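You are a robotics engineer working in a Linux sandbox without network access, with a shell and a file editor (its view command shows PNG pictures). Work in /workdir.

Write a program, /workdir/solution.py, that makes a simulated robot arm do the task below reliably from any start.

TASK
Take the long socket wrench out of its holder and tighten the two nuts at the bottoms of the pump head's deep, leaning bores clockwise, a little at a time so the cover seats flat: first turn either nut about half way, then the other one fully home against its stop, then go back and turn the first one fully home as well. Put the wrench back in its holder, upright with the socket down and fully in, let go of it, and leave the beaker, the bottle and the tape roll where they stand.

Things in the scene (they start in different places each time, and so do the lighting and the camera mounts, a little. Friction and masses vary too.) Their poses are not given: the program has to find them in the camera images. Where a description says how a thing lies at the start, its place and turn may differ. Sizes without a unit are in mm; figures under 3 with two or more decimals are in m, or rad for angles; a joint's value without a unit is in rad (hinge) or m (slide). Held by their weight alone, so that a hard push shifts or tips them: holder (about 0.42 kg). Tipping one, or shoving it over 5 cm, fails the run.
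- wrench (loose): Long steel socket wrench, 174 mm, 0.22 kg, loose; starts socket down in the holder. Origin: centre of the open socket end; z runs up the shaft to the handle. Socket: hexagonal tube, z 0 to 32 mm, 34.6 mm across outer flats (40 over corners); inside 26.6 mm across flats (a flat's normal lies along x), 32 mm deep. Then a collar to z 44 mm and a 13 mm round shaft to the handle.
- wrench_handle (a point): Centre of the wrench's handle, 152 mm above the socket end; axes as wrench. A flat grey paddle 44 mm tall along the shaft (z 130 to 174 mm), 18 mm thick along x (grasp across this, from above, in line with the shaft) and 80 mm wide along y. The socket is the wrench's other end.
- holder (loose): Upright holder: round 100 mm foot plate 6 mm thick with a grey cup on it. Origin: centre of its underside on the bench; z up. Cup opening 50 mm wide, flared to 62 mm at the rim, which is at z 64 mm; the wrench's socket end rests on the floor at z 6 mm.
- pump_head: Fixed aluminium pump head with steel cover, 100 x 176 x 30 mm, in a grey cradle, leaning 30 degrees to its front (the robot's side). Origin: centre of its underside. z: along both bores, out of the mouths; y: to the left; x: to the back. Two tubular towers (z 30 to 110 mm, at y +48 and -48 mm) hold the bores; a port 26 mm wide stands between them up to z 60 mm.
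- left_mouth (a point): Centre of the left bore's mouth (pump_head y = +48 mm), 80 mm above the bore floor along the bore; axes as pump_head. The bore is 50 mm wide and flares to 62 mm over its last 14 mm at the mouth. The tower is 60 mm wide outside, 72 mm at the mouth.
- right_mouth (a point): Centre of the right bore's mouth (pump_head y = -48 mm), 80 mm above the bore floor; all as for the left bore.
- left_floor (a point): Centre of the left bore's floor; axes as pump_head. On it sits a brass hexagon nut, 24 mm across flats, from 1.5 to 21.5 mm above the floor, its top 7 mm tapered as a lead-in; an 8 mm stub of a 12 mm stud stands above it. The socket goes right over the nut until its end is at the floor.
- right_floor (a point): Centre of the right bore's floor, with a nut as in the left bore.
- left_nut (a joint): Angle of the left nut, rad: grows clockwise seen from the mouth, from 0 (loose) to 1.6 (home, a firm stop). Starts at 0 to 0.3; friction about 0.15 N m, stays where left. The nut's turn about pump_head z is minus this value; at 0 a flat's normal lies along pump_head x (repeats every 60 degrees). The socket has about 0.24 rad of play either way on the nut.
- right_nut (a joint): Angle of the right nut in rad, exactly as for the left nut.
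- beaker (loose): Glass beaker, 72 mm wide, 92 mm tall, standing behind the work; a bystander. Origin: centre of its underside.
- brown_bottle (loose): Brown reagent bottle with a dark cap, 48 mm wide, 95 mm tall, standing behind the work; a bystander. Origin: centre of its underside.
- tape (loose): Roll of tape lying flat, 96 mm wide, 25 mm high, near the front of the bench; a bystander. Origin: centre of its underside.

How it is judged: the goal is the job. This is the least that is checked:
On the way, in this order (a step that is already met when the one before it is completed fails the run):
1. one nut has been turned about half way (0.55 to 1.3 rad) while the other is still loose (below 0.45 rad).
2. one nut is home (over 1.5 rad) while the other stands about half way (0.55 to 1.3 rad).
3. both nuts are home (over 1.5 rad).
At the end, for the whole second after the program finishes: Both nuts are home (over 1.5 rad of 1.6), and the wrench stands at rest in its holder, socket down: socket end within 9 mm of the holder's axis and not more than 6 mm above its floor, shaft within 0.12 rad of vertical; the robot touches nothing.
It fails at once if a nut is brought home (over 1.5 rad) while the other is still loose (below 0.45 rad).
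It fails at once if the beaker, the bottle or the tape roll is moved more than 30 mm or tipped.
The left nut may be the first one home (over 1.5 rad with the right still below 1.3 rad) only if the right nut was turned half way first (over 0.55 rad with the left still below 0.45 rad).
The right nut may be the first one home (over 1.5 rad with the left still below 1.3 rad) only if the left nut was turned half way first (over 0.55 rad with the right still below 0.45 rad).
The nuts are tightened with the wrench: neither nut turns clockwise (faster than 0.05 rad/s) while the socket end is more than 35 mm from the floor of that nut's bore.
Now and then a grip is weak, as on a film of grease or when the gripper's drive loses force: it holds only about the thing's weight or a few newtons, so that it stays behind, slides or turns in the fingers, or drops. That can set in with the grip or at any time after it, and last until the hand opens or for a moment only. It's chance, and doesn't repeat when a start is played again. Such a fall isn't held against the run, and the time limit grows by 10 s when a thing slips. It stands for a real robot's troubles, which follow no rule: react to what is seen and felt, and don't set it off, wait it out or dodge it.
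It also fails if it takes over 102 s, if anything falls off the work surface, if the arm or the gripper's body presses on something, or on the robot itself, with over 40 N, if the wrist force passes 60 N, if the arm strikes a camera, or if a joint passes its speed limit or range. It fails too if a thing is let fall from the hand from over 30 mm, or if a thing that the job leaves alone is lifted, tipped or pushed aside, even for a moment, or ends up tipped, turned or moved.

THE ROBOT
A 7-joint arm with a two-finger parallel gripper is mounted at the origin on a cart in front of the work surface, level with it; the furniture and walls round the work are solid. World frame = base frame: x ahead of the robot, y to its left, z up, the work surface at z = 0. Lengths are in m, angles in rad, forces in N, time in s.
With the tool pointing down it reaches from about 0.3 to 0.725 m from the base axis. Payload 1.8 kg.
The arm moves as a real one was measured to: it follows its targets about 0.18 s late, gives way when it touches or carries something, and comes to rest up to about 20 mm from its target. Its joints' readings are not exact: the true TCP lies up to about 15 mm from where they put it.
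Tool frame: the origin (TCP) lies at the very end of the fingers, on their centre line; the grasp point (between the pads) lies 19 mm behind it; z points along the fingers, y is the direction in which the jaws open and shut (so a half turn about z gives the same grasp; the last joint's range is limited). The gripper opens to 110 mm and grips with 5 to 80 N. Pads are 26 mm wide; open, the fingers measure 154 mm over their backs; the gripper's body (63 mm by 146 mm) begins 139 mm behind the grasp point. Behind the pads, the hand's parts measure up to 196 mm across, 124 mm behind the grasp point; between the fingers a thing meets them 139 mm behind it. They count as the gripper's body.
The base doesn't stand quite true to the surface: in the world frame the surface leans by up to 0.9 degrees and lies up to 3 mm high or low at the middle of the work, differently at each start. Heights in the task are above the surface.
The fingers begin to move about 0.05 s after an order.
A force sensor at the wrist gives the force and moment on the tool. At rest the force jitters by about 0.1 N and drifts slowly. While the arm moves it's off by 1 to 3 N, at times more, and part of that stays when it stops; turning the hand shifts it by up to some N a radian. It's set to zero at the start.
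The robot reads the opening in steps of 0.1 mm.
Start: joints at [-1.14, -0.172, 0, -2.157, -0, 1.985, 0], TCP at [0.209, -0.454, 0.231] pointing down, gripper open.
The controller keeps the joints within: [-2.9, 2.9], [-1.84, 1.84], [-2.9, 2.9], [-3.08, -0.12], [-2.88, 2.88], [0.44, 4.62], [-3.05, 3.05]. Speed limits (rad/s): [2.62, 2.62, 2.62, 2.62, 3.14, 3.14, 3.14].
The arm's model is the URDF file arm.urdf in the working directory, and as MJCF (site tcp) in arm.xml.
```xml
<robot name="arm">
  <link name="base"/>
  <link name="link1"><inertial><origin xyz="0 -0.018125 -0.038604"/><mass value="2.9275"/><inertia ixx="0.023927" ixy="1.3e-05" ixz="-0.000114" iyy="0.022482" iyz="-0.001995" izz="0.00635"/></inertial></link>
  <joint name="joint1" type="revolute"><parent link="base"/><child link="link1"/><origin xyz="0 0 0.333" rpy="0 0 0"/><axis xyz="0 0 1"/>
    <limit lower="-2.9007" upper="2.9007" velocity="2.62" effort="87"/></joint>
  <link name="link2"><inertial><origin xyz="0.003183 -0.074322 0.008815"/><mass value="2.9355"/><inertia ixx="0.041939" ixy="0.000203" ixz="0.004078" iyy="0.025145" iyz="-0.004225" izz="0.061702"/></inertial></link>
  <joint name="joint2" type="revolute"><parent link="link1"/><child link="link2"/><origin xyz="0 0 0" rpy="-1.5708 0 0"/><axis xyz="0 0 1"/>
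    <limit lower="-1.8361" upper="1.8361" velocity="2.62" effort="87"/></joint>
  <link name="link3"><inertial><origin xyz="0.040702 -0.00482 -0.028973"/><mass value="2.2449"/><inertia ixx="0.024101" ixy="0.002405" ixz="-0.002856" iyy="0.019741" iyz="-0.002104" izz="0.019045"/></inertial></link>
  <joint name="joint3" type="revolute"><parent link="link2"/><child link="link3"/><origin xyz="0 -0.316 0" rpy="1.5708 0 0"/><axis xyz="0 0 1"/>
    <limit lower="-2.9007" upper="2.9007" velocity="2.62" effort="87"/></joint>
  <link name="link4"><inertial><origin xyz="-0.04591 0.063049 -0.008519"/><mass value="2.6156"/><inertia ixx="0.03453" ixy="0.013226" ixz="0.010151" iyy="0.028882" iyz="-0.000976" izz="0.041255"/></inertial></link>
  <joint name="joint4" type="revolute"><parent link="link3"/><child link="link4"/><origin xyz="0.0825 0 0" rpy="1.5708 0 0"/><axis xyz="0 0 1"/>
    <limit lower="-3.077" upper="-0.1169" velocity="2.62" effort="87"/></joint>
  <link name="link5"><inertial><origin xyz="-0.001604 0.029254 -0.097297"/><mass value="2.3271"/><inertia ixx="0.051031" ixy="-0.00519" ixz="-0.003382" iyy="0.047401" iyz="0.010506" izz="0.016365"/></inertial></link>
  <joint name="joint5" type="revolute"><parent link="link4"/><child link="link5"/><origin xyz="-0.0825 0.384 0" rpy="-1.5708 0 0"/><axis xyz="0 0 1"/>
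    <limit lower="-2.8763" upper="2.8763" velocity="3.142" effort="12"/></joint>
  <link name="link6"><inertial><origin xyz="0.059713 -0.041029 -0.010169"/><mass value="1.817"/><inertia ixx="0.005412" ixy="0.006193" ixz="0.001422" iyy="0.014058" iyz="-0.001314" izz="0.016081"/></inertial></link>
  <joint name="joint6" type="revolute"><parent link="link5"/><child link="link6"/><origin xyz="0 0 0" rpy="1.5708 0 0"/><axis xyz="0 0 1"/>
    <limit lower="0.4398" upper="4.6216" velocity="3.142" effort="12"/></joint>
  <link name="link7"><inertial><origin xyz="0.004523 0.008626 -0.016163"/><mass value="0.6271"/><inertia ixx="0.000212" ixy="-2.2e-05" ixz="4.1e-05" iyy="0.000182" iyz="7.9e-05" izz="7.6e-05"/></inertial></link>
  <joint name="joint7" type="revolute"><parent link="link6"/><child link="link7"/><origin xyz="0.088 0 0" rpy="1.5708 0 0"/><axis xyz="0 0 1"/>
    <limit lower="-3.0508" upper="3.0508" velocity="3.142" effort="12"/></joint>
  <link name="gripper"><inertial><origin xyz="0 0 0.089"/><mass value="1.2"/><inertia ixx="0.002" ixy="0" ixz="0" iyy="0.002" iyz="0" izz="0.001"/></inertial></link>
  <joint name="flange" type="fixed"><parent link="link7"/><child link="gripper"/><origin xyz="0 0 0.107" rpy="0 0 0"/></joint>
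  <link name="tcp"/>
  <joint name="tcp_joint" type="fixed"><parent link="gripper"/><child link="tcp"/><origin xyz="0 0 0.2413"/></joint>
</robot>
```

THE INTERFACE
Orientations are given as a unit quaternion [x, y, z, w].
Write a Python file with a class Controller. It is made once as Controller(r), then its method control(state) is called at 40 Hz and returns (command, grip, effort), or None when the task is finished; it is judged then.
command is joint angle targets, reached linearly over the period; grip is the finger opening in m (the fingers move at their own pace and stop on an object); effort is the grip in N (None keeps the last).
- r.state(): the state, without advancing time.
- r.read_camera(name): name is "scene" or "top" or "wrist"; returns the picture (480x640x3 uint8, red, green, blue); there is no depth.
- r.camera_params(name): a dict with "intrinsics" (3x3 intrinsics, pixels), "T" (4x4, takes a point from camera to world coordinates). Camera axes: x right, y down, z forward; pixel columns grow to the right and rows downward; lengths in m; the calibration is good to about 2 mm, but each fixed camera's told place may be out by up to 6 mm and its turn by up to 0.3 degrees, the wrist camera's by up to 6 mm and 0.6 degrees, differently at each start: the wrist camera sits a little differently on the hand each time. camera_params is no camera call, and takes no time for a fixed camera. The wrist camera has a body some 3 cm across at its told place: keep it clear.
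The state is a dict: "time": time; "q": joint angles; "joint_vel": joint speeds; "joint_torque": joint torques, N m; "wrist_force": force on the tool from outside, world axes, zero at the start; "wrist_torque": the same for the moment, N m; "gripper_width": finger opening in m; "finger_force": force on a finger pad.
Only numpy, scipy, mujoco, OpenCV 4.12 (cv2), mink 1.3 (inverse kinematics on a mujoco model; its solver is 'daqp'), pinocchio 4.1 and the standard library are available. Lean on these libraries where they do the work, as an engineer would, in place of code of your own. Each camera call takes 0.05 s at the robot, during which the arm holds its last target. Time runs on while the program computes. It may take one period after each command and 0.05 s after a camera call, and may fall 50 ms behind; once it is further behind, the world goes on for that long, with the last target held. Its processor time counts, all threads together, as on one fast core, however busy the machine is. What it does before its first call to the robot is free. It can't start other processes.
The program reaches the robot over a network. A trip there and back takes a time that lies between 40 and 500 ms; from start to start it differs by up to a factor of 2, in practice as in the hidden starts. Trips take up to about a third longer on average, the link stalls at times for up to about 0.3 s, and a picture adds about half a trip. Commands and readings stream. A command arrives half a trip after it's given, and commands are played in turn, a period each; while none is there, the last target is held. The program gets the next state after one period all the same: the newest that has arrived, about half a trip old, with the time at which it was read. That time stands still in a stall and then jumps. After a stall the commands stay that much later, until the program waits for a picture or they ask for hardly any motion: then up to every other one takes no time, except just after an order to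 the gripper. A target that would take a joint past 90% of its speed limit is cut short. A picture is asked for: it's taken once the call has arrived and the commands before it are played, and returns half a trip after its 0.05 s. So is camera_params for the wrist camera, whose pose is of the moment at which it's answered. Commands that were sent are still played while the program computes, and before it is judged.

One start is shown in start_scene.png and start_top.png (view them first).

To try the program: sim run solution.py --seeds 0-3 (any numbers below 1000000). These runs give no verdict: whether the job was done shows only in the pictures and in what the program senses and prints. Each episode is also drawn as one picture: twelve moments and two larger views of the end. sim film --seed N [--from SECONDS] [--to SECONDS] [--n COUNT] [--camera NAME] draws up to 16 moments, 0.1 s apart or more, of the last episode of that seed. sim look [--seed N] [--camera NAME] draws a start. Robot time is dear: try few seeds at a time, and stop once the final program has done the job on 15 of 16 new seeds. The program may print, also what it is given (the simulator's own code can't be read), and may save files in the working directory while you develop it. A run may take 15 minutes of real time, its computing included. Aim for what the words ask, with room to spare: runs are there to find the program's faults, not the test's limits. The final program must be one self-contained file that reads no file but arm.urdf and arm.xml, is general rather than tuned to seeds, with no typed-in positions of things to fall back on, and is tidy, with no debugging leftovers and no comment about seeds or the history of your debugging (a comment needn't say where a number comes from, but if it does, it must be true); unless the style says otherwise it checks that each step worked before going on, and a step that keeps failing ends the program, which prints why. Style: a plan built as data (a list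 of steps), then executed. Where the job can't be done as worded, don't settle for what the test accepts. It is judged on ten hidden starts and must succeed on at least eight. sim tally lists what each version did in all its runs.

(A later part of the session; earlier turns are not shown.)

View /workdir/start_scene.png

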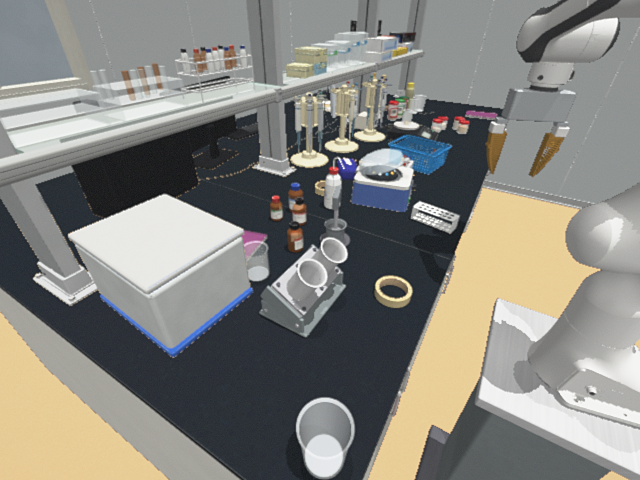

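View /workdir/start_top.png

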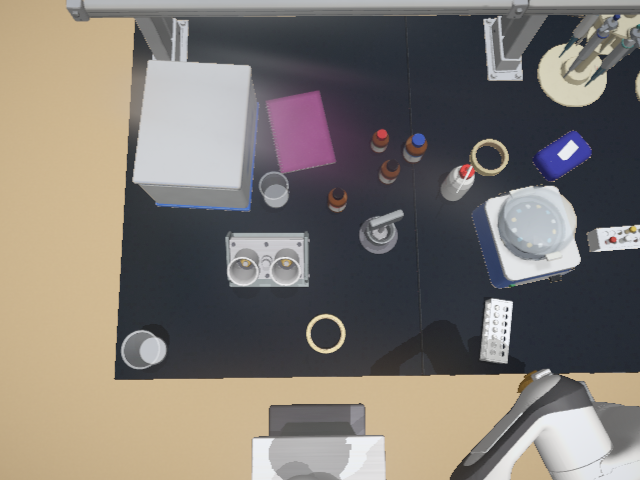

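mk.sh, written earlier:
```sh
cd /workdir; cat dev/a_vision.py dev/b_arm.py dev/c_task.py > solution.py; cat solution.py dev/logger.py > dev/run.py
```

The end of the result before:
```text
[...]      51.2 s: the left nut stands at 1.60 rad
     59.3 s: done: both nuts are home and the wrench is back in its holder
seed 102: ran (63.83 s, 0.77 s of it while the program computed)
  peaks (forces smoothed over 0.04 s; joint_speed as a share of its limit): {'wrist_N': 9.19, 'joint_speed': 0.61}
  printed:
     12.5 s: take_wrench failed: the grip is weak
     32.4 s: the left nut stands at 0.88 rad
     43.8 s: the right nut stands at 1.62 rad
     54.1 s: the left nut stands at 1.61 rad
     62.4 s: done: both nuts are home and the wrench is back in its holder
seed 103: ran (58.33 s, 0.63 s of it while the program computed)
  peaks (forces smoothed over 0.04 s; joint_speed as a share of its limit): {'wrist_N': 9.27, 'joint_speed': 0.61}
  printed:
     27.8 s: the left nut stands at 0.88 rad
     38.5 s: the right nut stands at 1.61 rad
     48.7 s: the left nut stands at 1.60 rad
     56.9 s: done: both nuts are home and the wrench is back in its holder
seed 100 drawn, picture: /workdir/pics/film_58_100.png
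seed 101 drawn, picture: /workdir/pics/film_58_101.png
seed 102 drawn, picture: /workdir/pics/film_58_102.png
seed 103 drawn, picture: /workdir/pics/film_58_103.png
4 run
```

```bash
cd /workdir && cp solution.py /tmp/final_check.py && sh dev/mk.sh && cmp solution.py /tmp/final_check.py && sim tally | tail -20; sim run solution.py --seeds 104-107
```

```text
version 1, dev/p0.py: 4 runs, on seeds 1-4; peak wrist force 0 N, highest fall 0 mm
version 2, dev/p1.py: 2 runs, on seeds 1-2; peak wrist force 1 N, highest fall 0 mm
version 3, dev/run.py: 2 runs, on seeds 1-2; peak wrist force 48 N, highest fall 0 mm
version 4, dev/run.py: 4 runs, on seeds 3-6; peak wrist force 45 N, highest fall 0 mm
version 5, dev/p2.py: 20 runs, on seeds 5-24; peak wrist force 0 N, highest fall 0 mm
version 6, dev/run.py: 8 runs, on seeds 5-12; peak wrist force 17 N, highest fall 0 mm
version 7, dev/run.py: 2 runs, on seeds 13-14; peak wrist force 15 N, highest fall 0 mm
version 8, dev/inj.py: 4 runs, on seeds 14-17; peak wrist force 12 N, highest fall 710 mm
version 9, dev/inj.py: 4 runs, on seeds 14-17; peak wrist force 12 N, highest fall 0 mm
version 10, dev/inj.py: 4 runs, on seeds 18-21; peak wrist force 16 N, highest fall 172 mm
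version 11, solution.py as it stands: 4 runs, on seeds 100-103; peak wrist force 10 N, highest fall 0 mm
seed 104: ran (61.48 s, 0.79 s of it while the program computed)
  peaks (forces smoothed over 0.04 s; joint_speed as a share of its limit): {'wrist_N': 11.11, 'joint_speed': 0.6}
  printed:
     30.3 s: the left nut stands at 0.91 rad
     41.1 s: the right nut stands at 1.60 rad
     51.4 s: the left nut stands at 1.61 rad
     60.1 s: done: both nuts are home and the wrench is back in its holder
seed 105: ran (81.08 s, 0.93 s of it while the program computed)
  peaks (forces smoothed over 0.04 s; joint_speed as a share of its limit): {'wrist_N': 10.3, 'joint_speed': 0.62}
  printed:
     20.0 s: tighten left 0.92 failed: the handle has turned between the fingers
     49.4 s: the left nut stands at 0.89 rad
     60.6 s: the right nut stands at 1.58 rad
     71.5 s: the left nut stands at 1.61 rad
     79.7 s: done: both nuts are home and the wrench is back in its holder
seed 106: ran (56.54 s, 0.72 s of it while the program computed)
  peaks (forces smoothed over 0.04 s; joint_speed as a share of its limit): {'wrist_N': 9.47, 'joint_speed': 0.61}
  printed:
     26.3 s: the left nut stands at 0.90 rad
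     37.3 s: the right nut stands at 1.61 rad
     47.4 s: the left nut stands at 1.61 rad
     55.1 s: done: both nuts are home and the wrench is back in its holder
seed 107: ran (63.58 s, 0.69 s of it while the program computed)
  peaks (forces smoothed over 0.04 s; joint_speed as a share of its limit): {'wrist_N': 12.26, 'joint_speed': 0.62}
  printed:
     30.7 s: the left nut stands at 0.89 rad
     42.3 s: the right nut stands at 1.60 rad
     53.3 s: the left nut stands at 1.60 rad
     62.2 s: done: both nuts are home and the wrench is back in its holder
seed 104 drawn, picture: /workdir/pics/film_62_104.png
seed 105 drawn, picture: /workdir/pics/film_62_105.png
seed 106 drawn, picture: /workdir/pics/film_62_106.png
seed 107 drawn, picture: /workdir/pics/film_62_107.png
4 run
```

View /workdir/pics/film_62_105.png

```bash
cd /workdir && cat solution.py
```

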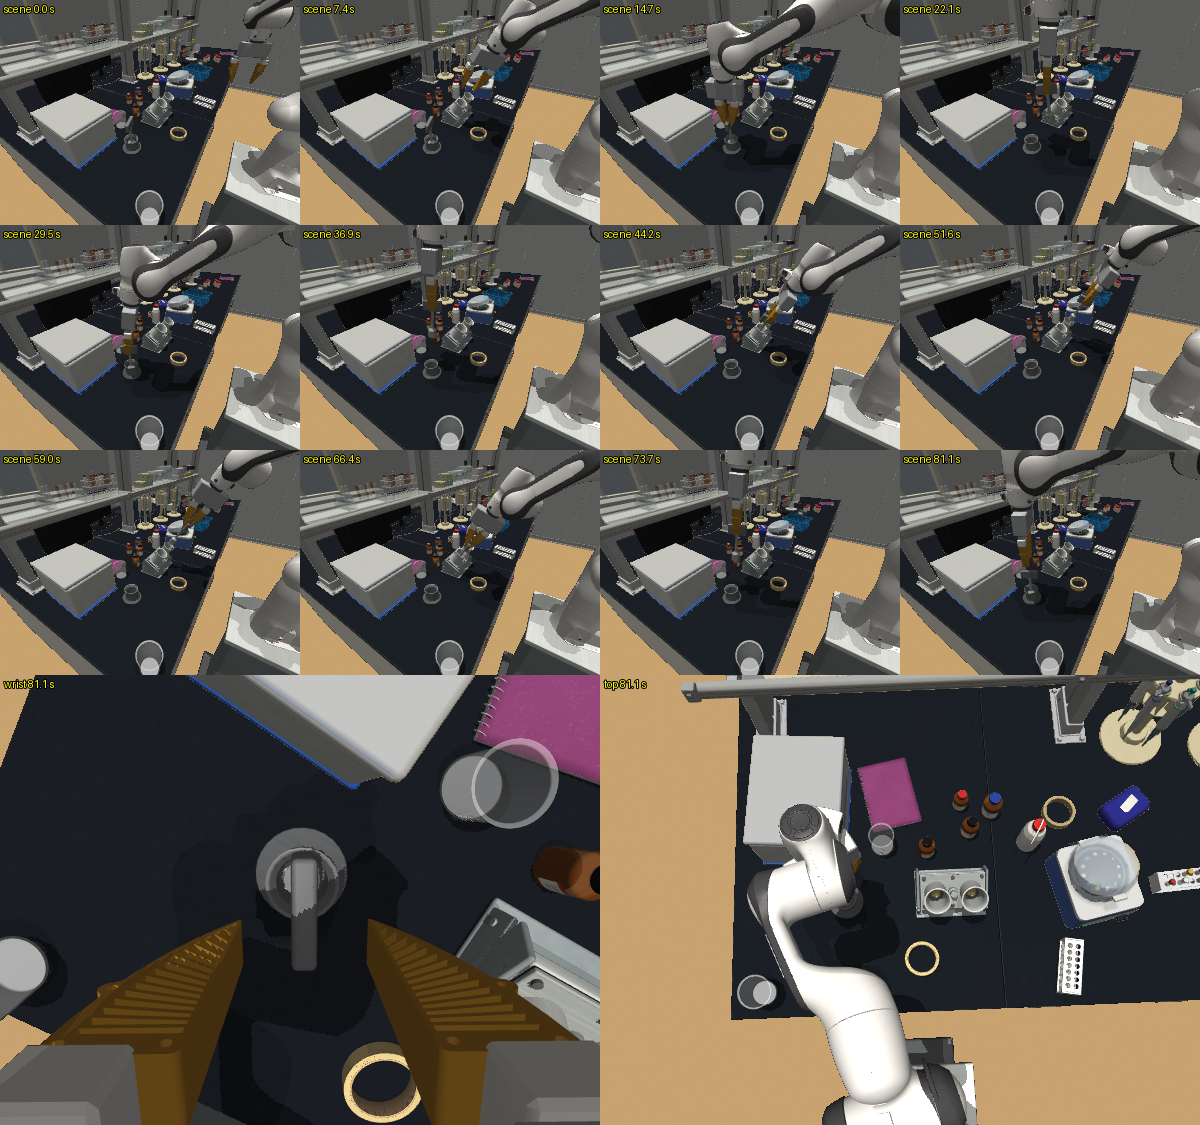

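```text
"""Tighten the pump head's two nuts in stages with the socket wrench, then put it back.

The top camera finds the pump head and the holder roughly; the wrist camera then fits their
outlines from close by. The socket is seated and the nuts' stops are found by feel, and every
turn is checked by reading the nut's angle from a picture. PLAN lists the steps.
"""
from collections import deque, namedtuple
from itertools import product

import cv2
import mink
import mujoco
import numpy as np
from scipy.interpolate import BPoly, CubicHermiteSpline, make_interp_spline
from scipy.ndimage import gaussian_filter1d
from scipy.optimize import least_squares
from scipy.signal import find_peaks
from scipy.spatial.transform import Rotation

cv2.setNumThreads(1)

# ---------------------------------------------------------------- the things (m, rad)
LEAN = np.radians(30)
BORE_Y = {"left": 0.048, "right": -0.048}
BORE_DEPTH = 0.080
MOUTH_HEIGHT = 0.157            # of the mouths above the bench, in the cradle
HEX = np.pi / 3
PLAY = 0.28                     # the socket's turn before it drives a nut, give included
HALF, HOME = 0.92, 1.6
CUP_FLOOR, CUP_RIM = 0.006, 0.064
HANDLE_Z = 0.152
WRENCH_WEIGHT = 2.3             # N


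class Failure(Exception):
    """A step did not work."""


class Slip(Failure):
    """The wrench has moved in the hand or left it."""


# ---------------------------------------------------------------- geometry
def pose(position=(0, 0, 0), turn=(0, 0, 0)):
    """The 4x4 transform for a position and a rotation vector."""
    T = np.eye(4)
    T[:3, :3] = cv2.Rodrigues(np.array(turn, float))[0]
    T[:3, 3] = position
    return T


def spin(angle):
    return pose(turn=(0, 0, angle))


def along_z(distance):
    return pose((0, 0, distance))


def apply(T, points):
    return points @ T[:3, :3].T + T[:3, 3]


def turn_of(T):
    return Rotation.from_matrix(T[:3, :3]).as_rotvec()


def heading(T):
    return np.arctan2(T[1, 0], T[0, 0])


def wrap(angle, period):
    return (angle + period / 2) % period - period / 2


def circle(radius, z, n=32, y=0.0, phase=0.0):
    a = phase + np.arange(n) * 2 * np.pi / n
    return np.c_[radius * np.cos(a), y + radius * np.sin(a), np.full(n, z)]


def rounded_box(half, radius):
    ball = np.array([d for d in product((-1, 0, 1), repeat=3) if any(d)], float)
    ball *= radius / np.linalg.norm(ball, axis=1, keepdims=True)
    return np.array([s * (np.array(half) - radius) + b
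                     for s in product((-1, 1), repeat=3) for b in ball if min(s * b) >= 0])


inv = np.linalg.inv
SAME = np.eye(4)
FLIP = pose(turn=(np.pi, 0, 0))     # turns a frame's z to point down its own axis
HANDLE = rounded_box((0.009, 0.040, 0.022), 0.003) + (0, 0, HANDLE_Z)


def leaning(position, yaw):
    """The pump frame: z along the bores, origin midway between their floors."""
    return pose(position, (0, 0, yaw)) @ pose(turn=(0, -LEAN, 0))


# ---------------------------------------------------------------- vision
# A convex body whose outline shows in one of a picture's layers. sign: +1 if it is the
# brighter side of its outline, -1 if the darker, 0 if it may be either.
Part = namedtuple("Part", "points layer sign")


def pump_parts(pump, angles):
    parts = []
    for y, angle in zip(BORE_Y.values(), angles):
        nut = [circle(0.024 / np.sqrt(3), z, 6, y, HEX / 2 - angle) for z in (0.0015, 0.0145)]
        parts += [Part(apply(pump, np.vstack(nut)), "brass", 1),
                  Part(apply(pump, circle(0.0354, BORE_DEPTH, y=y)), "light", 1)]
    return parts


def holder_parts(holder):
    foot = np.vstack([circle(0.050, 0), circle(0.050, CUP_FLOOR)])
    return [Part(apply(holder, foot), "light", 1),
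            Part(apply(holder, circle(0.035, CUP_RIM - 0.002)), "light", 1)]


def handle_parts(wrench):
    return [Part(apply(wrench, HANDLE), "light", 0)]


def stem_parts(wrench):
    """The wrench's shaft and socket."""
    return [Part(apply(wrench, np.vstack([circle(radius, z, 12) for z in ends])), "light", 0)
            for radius, ends in ((0.0065, (0.044, 0.130)), (0.0185, (0.0, 0.040)))]


def sample(layer, pixels):
    """Interpolated values of a layer at pixels of shape (rows, columns, 2)."""
    return cv2.remap(layer, pixels.astype(np.float32), None, cv2.INTER_LINEAR,
                     borderMode=cv2.BORDER_REPLICATE)


class View:
    """A picture with its camera's intrinsics and pose."""

    def __init__(self, image, intrinsics, camera):
        self.image, self.intrinsics, self.camera = image, intrinsics, camera
        r, g, b = cv2.split(cv2.GaussianBlur(image.astype(np.float32), (0, 0), 0.6))
        self.layers = {"light": np.sqrt(r + g) / 10, "brass": (r - b) / 150}
        self.fingers = cv2.dilate(np.float32((r > 1.5 * b + 8) & (g > b)), np.ones((3, 3)))

    def project(self, points, camera=None):
        camera = self.camera if camera is None else camera
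        local = (points - camera[:3, 3]) @ camera[:3, :3]
        return local[..., :2] / local[..., 2:] * self.intrinsics[0, 0] + self.intrinsics[:2, 2]

    def outline(self, part, camera=None, spacing=3.0):
        """Samples of a part's outline: weights over its points, and outward pixel normals."""
        pixels = self.project(part.points, camera)
        start = cv2.convexHull(pixels.astype(np.float32), returnPoints=False)[:, 0]
        end = np.roll(start, -1)
        side = pixels[end] - pixels[start]
        length = np.linalg.norm(side, axis=1) + 1e-9
        passed = np.cumsum(length)
        at = np.linspace(0, passed[-1], int(np.clip(passed[-1] / spacing, 36, 120)), False)
        k = np.searchsorted(passed, at, side="right")
        left = ((passed[k] - at) / length[k])[:, None]
        corner = np.eye(len(pixels))
        weights = left * corner[start[k]] + (1 - left) * corner[end[k]]
        return weights, side[k, ::-1] * (1, -1) / length[k, None]

    def contrast(self, part, pixels, normals, gap):
        layer = self.layers[part.layer]
        step = sample(layer, pixels - gap * normals) - sample(layer, pixels + gap * normals)
        return step * part.sign if part.sign else abs(step)

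    def score(self, parts, shifts, gap=2.0):
        """How well the parts' outlines match the picture (0 to 1) after each shift in space."""
        total = 0
        for part in parts:
            weights, normals = self.outline(part, spacing=6.0)
            pixels = self.project(weights @ part.points + shifts[:, None])
            total += np.clip(self.contrast(part, pixels, normals, gap) / 0.25, 0, 1).mean(1)
        return total / len(parts)

    def edges(self, part, camera, reach):
        """Edges within reach pixels of a part's outline, where no finger hides it.

        Returns their weights, normals and pixels, and how many were looked for.
        """
        weights, normals = self.outline(part, camera)
        pixels = self.project(weights @ part.points, camera)
        offsets = np.arange(-reach, reach + 0.1, 0.25)
        lines = pixels[:, None] + offsets[:, None] * normals[:, None]
        strength = self.contrast(part, lines, normals[:, None], 0.75)
        peak = np.zeros(strength.shape, bool)
        peak[:, 1:-1] = ((strength[:, 1:-1] >= strength[:, :-2])
                         & (strength[:, 1:-1] > strength[:, 2:]) & (strength[:, 1:-1] > 0.05))
        best = (peak * np.minimum(strength, 0.3) / (1 + (offsets / reach) ** 2)).argmax(1)
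        rows = np.arange(len(best))
        beside = pixels[:, None] + normals[:, None] * [[0], [2]]
        seen = (sample(self.fingers, beside).max(1) < 0.5) | (part.layer == "brass")
        found = peak[rows, best] & seen
        return weights[found], normals[found], lines[rows, best][found], max(seen.sum(), 1)


def grid(reach, step, frame=SAME):
    """Shifts over a square in a frame's xy plane."""
    ticks = np.arange(-reach, reach + step / 2, step)
    return np.array([(x, y, 0) for x in ticks for y in ticks]) @ frame[:3, :3].T


def best_match(view, parts_at, poses, shifts, gap=2.0):
    """Of the poses, each shifted in all the given ways, the best match and its score."""
    scores = np.array([view.score(parts_at(T), shifts, gap) for T in poses])
    i, k = np.unravel_index(scores.argmax(), scores.shape)
    return pose(shifts[k]) @ poses[i], scores[i, k]


def fit(views, model, spread, reaches, remount=lambda x: SAME):
    """Fit parameters, each about zero with the given spread, to the edges in the views.

    model(x) gives the parts, and remount(x) a correction to the camera's pose. Returns x and,
    for each part, the share of its outline that then lies on an edge.
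    """
    spread = np.array(spread, float)

    def misses(u, found):
        parts, mount = model(u * spread), remount(u * spread)
        return [((view.project(weights @ parts[i].points, view.camera @ mount) - pixels)
                 * normals).sum(1) for view, i, weights, normals, pixels, _ in found]

    def residuals(u, found, scale):
        miss = np.concatenate(misses(u, found)) / scale
        return np.r_[np.sign(miss) * np.sqrt(np.log1p(miss ** 2)) * scale, u]

    u = np.zeros(len(spread))
    for reach in reaches:
        parts, mount = model(u * spread), remount(u * spread)
        found = [(view, i, *view.edges(part, view.camera @ mount, reach))
                 for view in views for i, part in enumerate(parts)]
        u = least_squares(residuals, u, args=(found, reach / 3), max_nfev=6, ftol=1e-3).x
    shares = [np.sum(abs(miss) < 1) / f[-1] for miss, f in zip(misses(u, found), found)]
    return u * spread, np.reshape(shares, (len(views), -1)).mean(0)


# ---------------------------------------------------------------- the arm
DT = 0.025
OPEN, AJAR = 0.110, 0.070
GRIP_FORCE = 80.0
# True joint angles less their readings, fitted to wrist pictures of the work from many poses.
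JOINT_OFFSET = np.array([0, -0.003, 0.004, -0.011, 0.025, -0.010, 0])
# The arm behaves as a joint spring and a flange spring, with dampers, against dry friction.
JOINT_SPRING = np.array([40, 30, 50, 25, 35, 25, 10.0])
FLANGE_SPRING = np.array([400, 400, 400, 15, 15, 15.0])
JOINT_DAMPER = np.array([4, 6, 5, 5, 3, 2, 1.0])
FLANGE_DAMPER = np.array([37, 37, 37, 2, 2, 2.0])
FRICTION = np.array([0.7, 1.05, 0.65, 1.0, 0.75, 0.55, 0.48])
HAND_SAG = 3.0                  # N of the hand's weight that the arm does not carry by itself
LOAD_ARM = 0.25                 # from the flange to a held load
LAG = 8                         # periods from a command to its showing in the state
HIGH_REACH = 0.62               # from the base axis, with the hand raised
JOINT_MARGIN = 0.03
JOINT_SPEED = 2.2
TURN_SPEED = 1.3
TRAVEL_SPEED = np.array([0.8, 0.8, 0.8, 0.9, 1.2, 1.2, 1.3])


def ramp(seconds):
    """Shares of a way from 0 to 1, one for each period, starting and ending gently."""
    u = np.linspace(0, 1, round((seconds + 0.3) / DT) + 1)[1:]
    return u - 0.8 * np.sin(2 * np.pi * u) / (2 * np.pi)


class Arm:
    """Makes the TCP follow `goal`, by choosing targets that cancel lag, sag and friction."""

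    def __init__(self, state):
        self.model = mujoco.MjModel.from_xml_path("arm.xml")
        self.kinematics = mink.Configuration(self.model)
        self.task = mink.FrameTask("tcp", "site", 1.0, 1.0, lm_damping=1e-3)
        self.elbow = mink.PostureTask(self.model, cost=[0, 0, 0.02, 0, 0, 0, 0])
        self.elbow.set_target(np.zeros(7))
        self.limits = [mink.ConfigurationLimit(self.model, min_distance_from_limits=0.05)]
        self.state = state
        self.q = state["q"] + JOINT_OFFSET
        self.sent = deque([self.q] * LAG, LAG)
        self.speed = np.zeros(7)
        self.trim = np.zeros(7)
        self.goal = self.tcp = self.forward(self.q)
        self.fresh = True
        self.opening = OPEN
        self.load = 0.0
        self.yielding = False       # in contact: do not fight what holds the tool off its goal

    def forward(self, q):
        self.kinematics.update(q)
        return self.kinematics.get_transform_frame_to_world("tcp", "site").as_matrix()

    def solve(self, goal, start, rounds):
        self.kinematics.update(start)
        self.task.set_target(mink.SE3.from_matrix(goal))
        for _ in range(rounds):
            step = mink.solve_ik(self.kinematics, [self.task, self.elbow], 1.0, "daqp",
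                                 damping=1e-6, limits=self.limits)
            self.kinematics.integrate_inplace(step, 1.0)
        return self.kinematics.q

    def posture(self, goal):
        """Joint angles for any goal over the bench, with the elbow up."""
        guess = np.array([np.arctan2(goal[1, 3], goal[0, 3]), -0.2, 0, -2.3, 0, 2.2, 0])
        twist = heading(inv(self.forward(guess)) @ goal)
        q = self.solve(goal @ spin(-twist), guess, 15)
        return np.r_[q[:6], wrap(q[6] + twist, 2 * np.pi)]

    def sense(self, state):
        self.fresh = state["time"] > self.state["time"]
        self.state = state
        self.tcp = self.forward(state["q"] + JOINT_OFFSET)

    def command(self):
        step = np.clip((self.solve(self.goal, self.q, 1) - self.q) / DT, -JOINT_SPEED, JOINT_SPEED)
        self.q = self.q + step * DT
        self.speed += 0.5 * (step - self.speed)
        J = np.zeros((6, 7))
        mujoco.mj_jacBody(self.model, self.kinematics.data, J[:3], J[3:],
                          self.model.body("gripper").id)
        spring = np.diag(JOINT_SPRING) + J.T * FLANGE_SPRING @ J
        damper = np.diag(JOINT_DAMPER) + J.T * FLANGE_DAMPER @ J
        lever = np.cross(LOAD_ARM * self.goal[:3, 2], (0, 0, self.load))
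        weight = J.T @ np.r_[0, 0, HAND_SAG + self.load, lever]

        error = np.zeros(7) if self.yielding else self.sent[0] - JOINT_OFFSET - self.state["q"]
        self.sent.append(self.q)
        if self.yielding or abs(self.speed[:6]).max() > 0.03:
            self.trim *= 0.9
        elif self.fresh:
            stuck = (abs(self.state["joint_vel"]) < 0.012) & (abs(error) > 0.001)
            self.trim = np.clip(self.trim + DT * stuck * np.clip(error / 0.003, -1, 1), -1, 1)
        slide = np.clip(self.speed / 0.01 + error / 0.002, -1, 1)
        torque = weight + self.trim + FRICTION * slide + damper @ self.speed
        low, high = self.model.jnt_range.T
        target = np.clip(self.q + np.linalg.solve(spring, torque),
                         low + JOINT_MARGIN, high - JOINT_MARGIN)
        return target - JOINT_OFFSET, self.opening, GRIP_FORCE

    def wait(self, seconds):
        for _ in range(round(seconds / DT)):
            yield

    def move(self, goal, speed=0.15, about=SAME):
        """Take the frame `about` (on the tool) to a pose near by, in a straight line."""
        start = self.goal @ about
        roll = self.posture(goal @ inv(about))[6] - self.q[6]
        tilt = turn_of(inv(self.goal @ spin(roll)) @ goal @ inv(about))
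        shift = (goal - start)[:3, 3]
        first = self.goal
        for s in ramp(max(np.linalg.norm(shift) / speed, abs(roll) / TURN_SPEED,
                          np.linalg.norm(tilt) / 0.6)):
< truncated lines 353-722 >
...@ self.held
        line = aim[:2, 3].copy()
        while aim[2, 3] > lowest - 0.02 and self.wrench_in(frame)[2, 3] > lowest:
            push = self.felt(frame)[0]
            if push[2] > force:
                break
            give = DT * 0.003 * (push[:2] - np.clip(push[:2], -1.5, 1.5))
            line += give
            drift = self.wrench_in(frame)[:2, 3] - line
            aim[:2, 3] = np.clip(aim[:2, 3] + give - 1.2 * DT * drift, line - 0.004, line + 0.004)
            aim[2, 3] -= DT * np.interp(aim[2, 3], (0.005, 0.035), (0.022, 0.06))
            arm.goal = frame @ aim @ inv(self.held)
            arm.yielding = aim[2, 3] < 0.02
            yield
        return self.wrench_in(frame)[2, 3]

    # ---- finding the work
    def survey(self):
        yield
        top = self.fixed_view("top")
        self.pump, self.holder = find_pump(top), find_holder(top)
        self.backdrop = self.fixed_view("scene")

    def measure_pump(self):
        """Look into the bores with the hand turned three ways, which also trues the camera."""
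        above = self.pump @ along_z(BORE_DEPTH + 0.09) @ FLIP
        views = []
        yield from self.arm.travel(above @ spin(-0.9), 0.10, 0.12)
        for roll in (-0.9, 0, 0.9):
            if views:
                yield from self.arm.move(above @ spin(roll))
            yield from self.arm.settle(0.006)
            views.append(self.look())
        guesses = [self.pump @ pose((0, 0, z), (0, 0, yaw))
                   for z in (-0.01, 0.01) for yaw in (-0.08, 0, 0.08)]
        pump, _ = best_match(views[1], lambda T: pump_parts(T, self.angles()), guesses,
                             grid(0.036, 0.002, self.pump))
        spread = (0.02, 0.02, 0.1)
        pump, angles, _, _ = fit_pump(views[1:2], pump, self.angles(), spread, (8, 4))
        pump, angles, remount, shares = fit_pump(views, pump, angles, spread, (12, 7, 4, 2))
        if shares.min() < 0.4:
            raise Failure("the bores and nuts are not seen clearly")
        self.pump, self.mount = pump, self.mount @ remount
        self.nuts = dict(zip(BORE_Y, angles))

    def find_wrench(self, view):
        """The holder and the wrench standing in it, from a wrist picture."""
        holder, _ = best_match(view, holder_parts, [self.holder], grid(0.04, 0.002))
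        wrench, _ = best_match(view, handle_parts, standing(holder, 0.06), grid(0.014, 0.002))
        wrench = min(wrench, wrench @ spin(np.pi),
                     key=lambda T: abs(self.arm.posture(T @ GRASP)[6]))
        return fit_standing([view], holder, wrench)

    # ---- the holder
    def take_wrench(self):
        arm = self.arm
        arm.opening = AJAR
        if self.stood is None:
            bearing = np.arctan2(self.holder[1, 3], self.holder[0, 3])
            yield from arm.travel(self.holder @ along_z(0.235) @ spin(bearing) @ FLIP, 0.02, 0.03)
        yield from arm.settle(0.01)
        views = [self.look()]
        holder, wrench = self.find_wrench(views[0])
        yield from arm.move(wrench @ along_z(OVER_CUP) @ GRASP)
        yield from arm.settle(0.004)
        views.append(self.look())
        self.holder, wrench = fit_standing(views, holder, wrench)
        if self.stood is None:
            wrench = centred(self.holder, wrench)
            self.stood = self.holder, wrench
        yield from arm.move(wrench @ GRASP, 0.12)
        yield from arm.settle()
        yield from self.close_on(wrench)
        self.marks = HandleMarks(self.look(), arm.tcp @ self.held)
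        yield from self.draw_out(wrench @ along_z(OVER_CUP), 0)
        yield from arm.settle(0.01)
        self.look()
        self.site = None

    def over_holder(self):
        """The pose for the held wrench over the holder that the arm takes most easily."""
        arm = self.arm

        def effort(wrench):
            tool = wrench @ inv(self.held)
            q = arm.posture(tool)
            out_of_reach = abs(arm.forward(q) - tool).max()
            return 1000 * out_of_reach + abs(q[6] - arm.q[6]) + abs(q[6]) + 3 * abs(q[3] + 2)

        return min((self.holder @ along_z(CUP_FLOOR + OVER_CUP) @ spin(yaw)
                    for yaw in np.arange(12) * np.pi / 6), key=effort)

    def stow(self):
        """Stand the wrench, which hangs over the holder, in it and draw the hand back."""
        arm = self.arm
        yield from arm.settle(0.003)
        view = self.look()
        holder, _ = best_match(view, holder_parts, [self.holder], grid(0.014, 0.002))
        x, shares = fit([view], lambda x: holder_parts(pose((*x, 0)) @ holder), [0.01] * 2, (3, 2))
        if shares[0] > 0.35:
            shift = pose((*x, 0)) @ holder @ inv(self.holder)
            self.holder = shift @ self.holder
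            yield from arm.move(shift @ arm.goal)
        yield from self.set_down()

    def set_down(self):
        floor = self.holder @ along_z(CUP_FLOOR)
        self.site = "holder"
        yield from self.tare()
        if (yield from self.lower(floor, 3.5, TOO_DEEP)) > 0.02:
            self.site = None
            raise Slip("the socket has missed the cup")
        yield from self.leave_holder()

    def leave_holder(self):
        arm = self.arm
        yield from self.let_go(AJAR)
        yaw = heading(inv(self.holder) @ arm.goal @ inv(GRASP))
        height = CUP_FLOOR + OVER_CUP + 0.01
        yield from arm.move(self.holder @ along_z(height) @ spin(yaw) @ GRASP)

    def put_back(self):
        """Put the wrench into its holder, and see that it stands there."""
        if self.held is not None:
            self.at_pump = False
            yield from self.arm.travel(self.over_holder() @ inv(self.held), 0.08, 0.16)
            yield from self.stow()
        yield from self.arm.settle(0.01)
        holder, wrench = self.find_wrench(self.look())
        if np.hypot(*(inv(holder) @ wrench)[:2, 3]) > 0.014:
            yield from self.take_wrench()
            raise Failure("the wrench was leaning in its holder")

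    # ---- the nuts
    def tighten(self, side, target):
        """Turn a nut on to the target angle, unless it is seen to be there."""
        enough = target - (0.05 if target == HOME else 0.2)
        if self.held is None:
            yield from self.take_wrench()
        if not (self.at_pump and self.nuts_seen):
            yield from self.inspect()
        if self.nuts[side] < enough:
            yield from self.aim_at(side, target)
            if (yield from self.seat(side)):
                yield from self.turn(side, target)
            yield from self.withdraw(side)
            yield from self.inspect()
        if not enough <= self.nuts[side] < target + 0.3:
            raise Failure(f"the nut stands at {self.nuts[side]:.2f} rad")
        self.report(f"the {side} nut stands at {self.nuts[side]:.2f} rad")

    def inspect(self):
        """Hold the wrench over and between the bores, and read both nuts' angles."""
        between = self.pump @ along_z(OVER_BORES) @ spin(-np.pi / 2)
        if self.at_pump:
            yield from self.carry(between)
        elif not (yield from self.arm.travel(between @ inv(self.held), 0.18, 0.08, self.weak)):
            yield from self.arm.settle(0.005)
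            self.look()
            self.site = "holder"
            raise Slip("the grip is weak")
        self.at_pump = True
        yield from self.arm.settle(0.005)
        view = self.look()
        spread = (0.01, 0.004, 0.02)
        pump, _, _, _ = fit_pump([view], self.pump, self.angles(), spread, (8, 3))
        # A hexagon repeats every sixth of a turn, and a nut may lag the hand but not lead it.
        tries = np.minimum(self.angles(), 1.4) + np.arange(-0.65, 0.36, 0.08)[:, None]
        scores = np.array([[view.score([nut], np.zeros((1, 3)), 0.7)[0]
                            for nut in pump_parts(pump, angles)[::2]] for angles in tries])
        pump, angles, _, shares = fit_pump([view], pump, tries[scores.argmax(0), [0, 1]],
                                           spread, (2, 2, 2))
        if shares.min() < 0.45:
            self.nuts_seen = False
            raise Failure("the nuts are not seen clearly")
        self.pump, self.nuts, self.nuts_seen = pump, dict(zip(BORE_Y, angles)), True

    def aim_at(self, side, target):
        """Line the socket up with a nut's flats, leaving the wrist room for the turn."""
        arm = self.arm
        room = 2.6 - (target - self.nuts[side] + PLAY) - HEX / 2
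        yaw = heading(self.wrench_in(self.pump)) + max(arm.q[6] - room, 0)
        over = along_z(OVER_BORES - 0.008) @ spin(yaw + wrap(-self.nuts[side] - yaw, HEX))
        yield from self.carry(self.bore(side) @ over)
        self.site = side
        yield from arm.settle(0.003)
        pump, _, _, shares = fit_pump([self.look()], self.pump, self.angles(),
                                      (0.01, 0.002, 0.005), (8, 5, 3, 2))
        if shares.mean() > 0.45:
            self.pump = pump
            yield from self.carry(self.bore(side) @ over)

    def seat(self, side):
        """Push the socket down over the nut. Returns whether it went all the way."""
        arm, bore = self.arm, self.bore(side)
        yield from self.tare()
        height = yield from self.lower(bore, 7, TOO_DEEP)
        if height > IN_BORE:
            raise Slip("the socket has missed the bore")
        aim = inv(bore) @ arm.goal @ self.held
        if height > SEATED:         # resting on the nut: circle and rock until it drops over
            search = SAME
            ticks_down = 0
            for tick in range(200):
                if self.wrench_in(bore)[2, 3] > SEATED:
                    radius = min(0.009, 0.0003 * tick)
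                    search = pose((radius * np.cos(tick / 7), radius * np.sin(tick / 7), 0),
                                  (0, 0, 0.15 * np.sin(tick / 5)))
                else:
                    search = pose(0.8 * search[:3, 3], 0.8 * turn_of(search))
                    ticks_down += 1
                aim[2, 3] -= DT * np.clip(0.004 * (10 - self.felt(bore)[0, 2]), -0.02, 0.02)
                arm.goal = bore @ aim @ search @ inv(self.held)
                yield
                if ticks_down > 24 or self.wrench_in(bore)[2, 3] < TOO_DEEP:
                    break
            height = self.wrench_in(bore)[2, 3]
        if height < TOO_DEEP + 0.002:
            raise Slip("the wrench gives way in the fingers")
        return height < SEATED

    def turn(self, side, target):
        """Turn clockwise to the target; going home, creep up until the stop is felt."""
        arm, bore, start = self.arm, self.bore(side), self.nuts[side]
        first = inv(bore) @ arm.goal @ self.held
        first[:3, 3] = self.wrench_in(bore)[:3, 3] - (0, 0, 0.002)
        needed = target - start + PLAY
        brisk = needed - 0.15 if target == HOME else needed
        asked = turned = 0.0
        running = np.inf            # the least moment felt while the nut turns
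        for _ in range(280):
            turned += wrap(heading(first) - heading(self.wrench_in(bore)) - turned, 2 * np.pi)
            moment = self.felt(bore)[1, 2]
            if turned > PLAY + 0.06:
                running = min(running, moment)
            if moment > 0.07:
                self.nuts[side] = np.clip(start + turned - PLAY, self.nuts[side], HOME)
            if target == HOME:
                stop_felt = turned > needed - 0.1 and moment > running + 0.11
                if stop_felt or turned > needed + 0.13:
                    break
            elif turned > needed - 0.04:
                break
            if asked < brisk:
                asked = min(asked + 0.9 * DT, brisk)
            elif asked < turned + 0.09:
                asked += 0.2 * DT
            arm.goal = bore @ first @ spin(-asked) @ inv(self.held)
            yield
        first[:3, 3] = self.wrench_in(bore)[:3, 3]
        yield from self.carry(bore @ first @ spin(0.8 * PLAY - turned))

    def withdraw(self, side):
        arm, bore = self.arm, self.bore(side)
        yaw = heading(inv(bore) @ arm.goal @ self.held)
        yield from self.draw_out(bore @ along_z(OVER_BORES) @ spin(yaw), OVER_BORES - IN_BORE)
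        yield from arm.settle(0.01)
        self.look()
        self.site = None

    # ---- after a slip
    def recover(self):
        """Get the wrench back into its holder, from where it can be gripped afresh."""
        arm = self.arm
        self.marks, self.at_pump, arm.yielding = None, False, False
        socket = inv(self.holder) @ arm.tcp @ inv(GRASP)
        if self.held is None and np.hypot(*socket[:2, 3]) < 0.04:
            self.site = "holder"
        if self.site in BORE_Y:
            if self.held is None or self.wrench_in(self.pump)[2, 3] < IN_BORE:
                yield from self.regrip_in_bore(self.site)
            yield from arm.move(arm.goal @ along_z(-0.04), 0.1)
            yield from arm.wait(0.2)
            self.site = None
        if self.held is not None and self.site is None:
            yield from self.measure_grip()
            yield from self.carry(self.over_holder())
            yield from self.stow()
        elif self.held is not None:
            yield from self.set_down()
        elif self.site == "holder":
            yield from self.leave_holder()
        else:
            raise Failure("the wrench has fallen onto the bench")
        self.slipped = False

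    def regrip_in_bore(self, side):
        """Take a fresh hold of the wrench where it leans in a bore, and draw it out."""
        arm, bore = self.arm, self.bore(side)
        yaw = heading(inv(bore) @ arm.goal @ inv(GRASP))
        if self.held is not None:
            yield from self.lower(bore, 7, 0)
        yield from self.let_go(OPEN)
        wrench = bore @ spin(yaw)
        wrench = wrench @ pose((0, -0.04 * wrench[2, 1], 0))    # the handle sags downhill
        yield from arm.move(wrench @ GRASP, 0.1)
        yield from arm.settle(0.004)
        yield from self.close_on(wrench)
        yield from self.draw_out(wrench @ along_z(OVER_BORES), OVER_BORES - IN_BORE + 0.005)

    def measure_grip(self):
        """Show the wrench to the scene camera, near the holder, to learn how it is held now."""
        arm = self.arm
        place = self.holder[:3, 3] + (-0.09, 0, 0.15)
        sight = place - self.backdrop.camera[:3, 3]
        shown = pose(place, (0, 0, np.arctan2(sight[1], sight[0]))) @ GRASP
        yield from arm.travel(shown, 0.10, 0.10)
        yield from arm.settle(0.005)
        view = self.fixed_view("scene")
        # The first sight of the holder and the handle ties this camera to the arm's readings.
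        holder, wrench = self.stood
        shift, _ = best_match(
            self.backdrop,
            lambda T: holder_parts(holder) + handle_parts(wrench) + stem_parts(wrench)[:1],
            [SAME], grid(0.03, 0.001, view.camera), 1.0)
        view.camera = inv(shift) @ view.camera
        self.held = inv(arm.tcp) @ find_in_hand(view, self.backdrop, arm.tcp)
```

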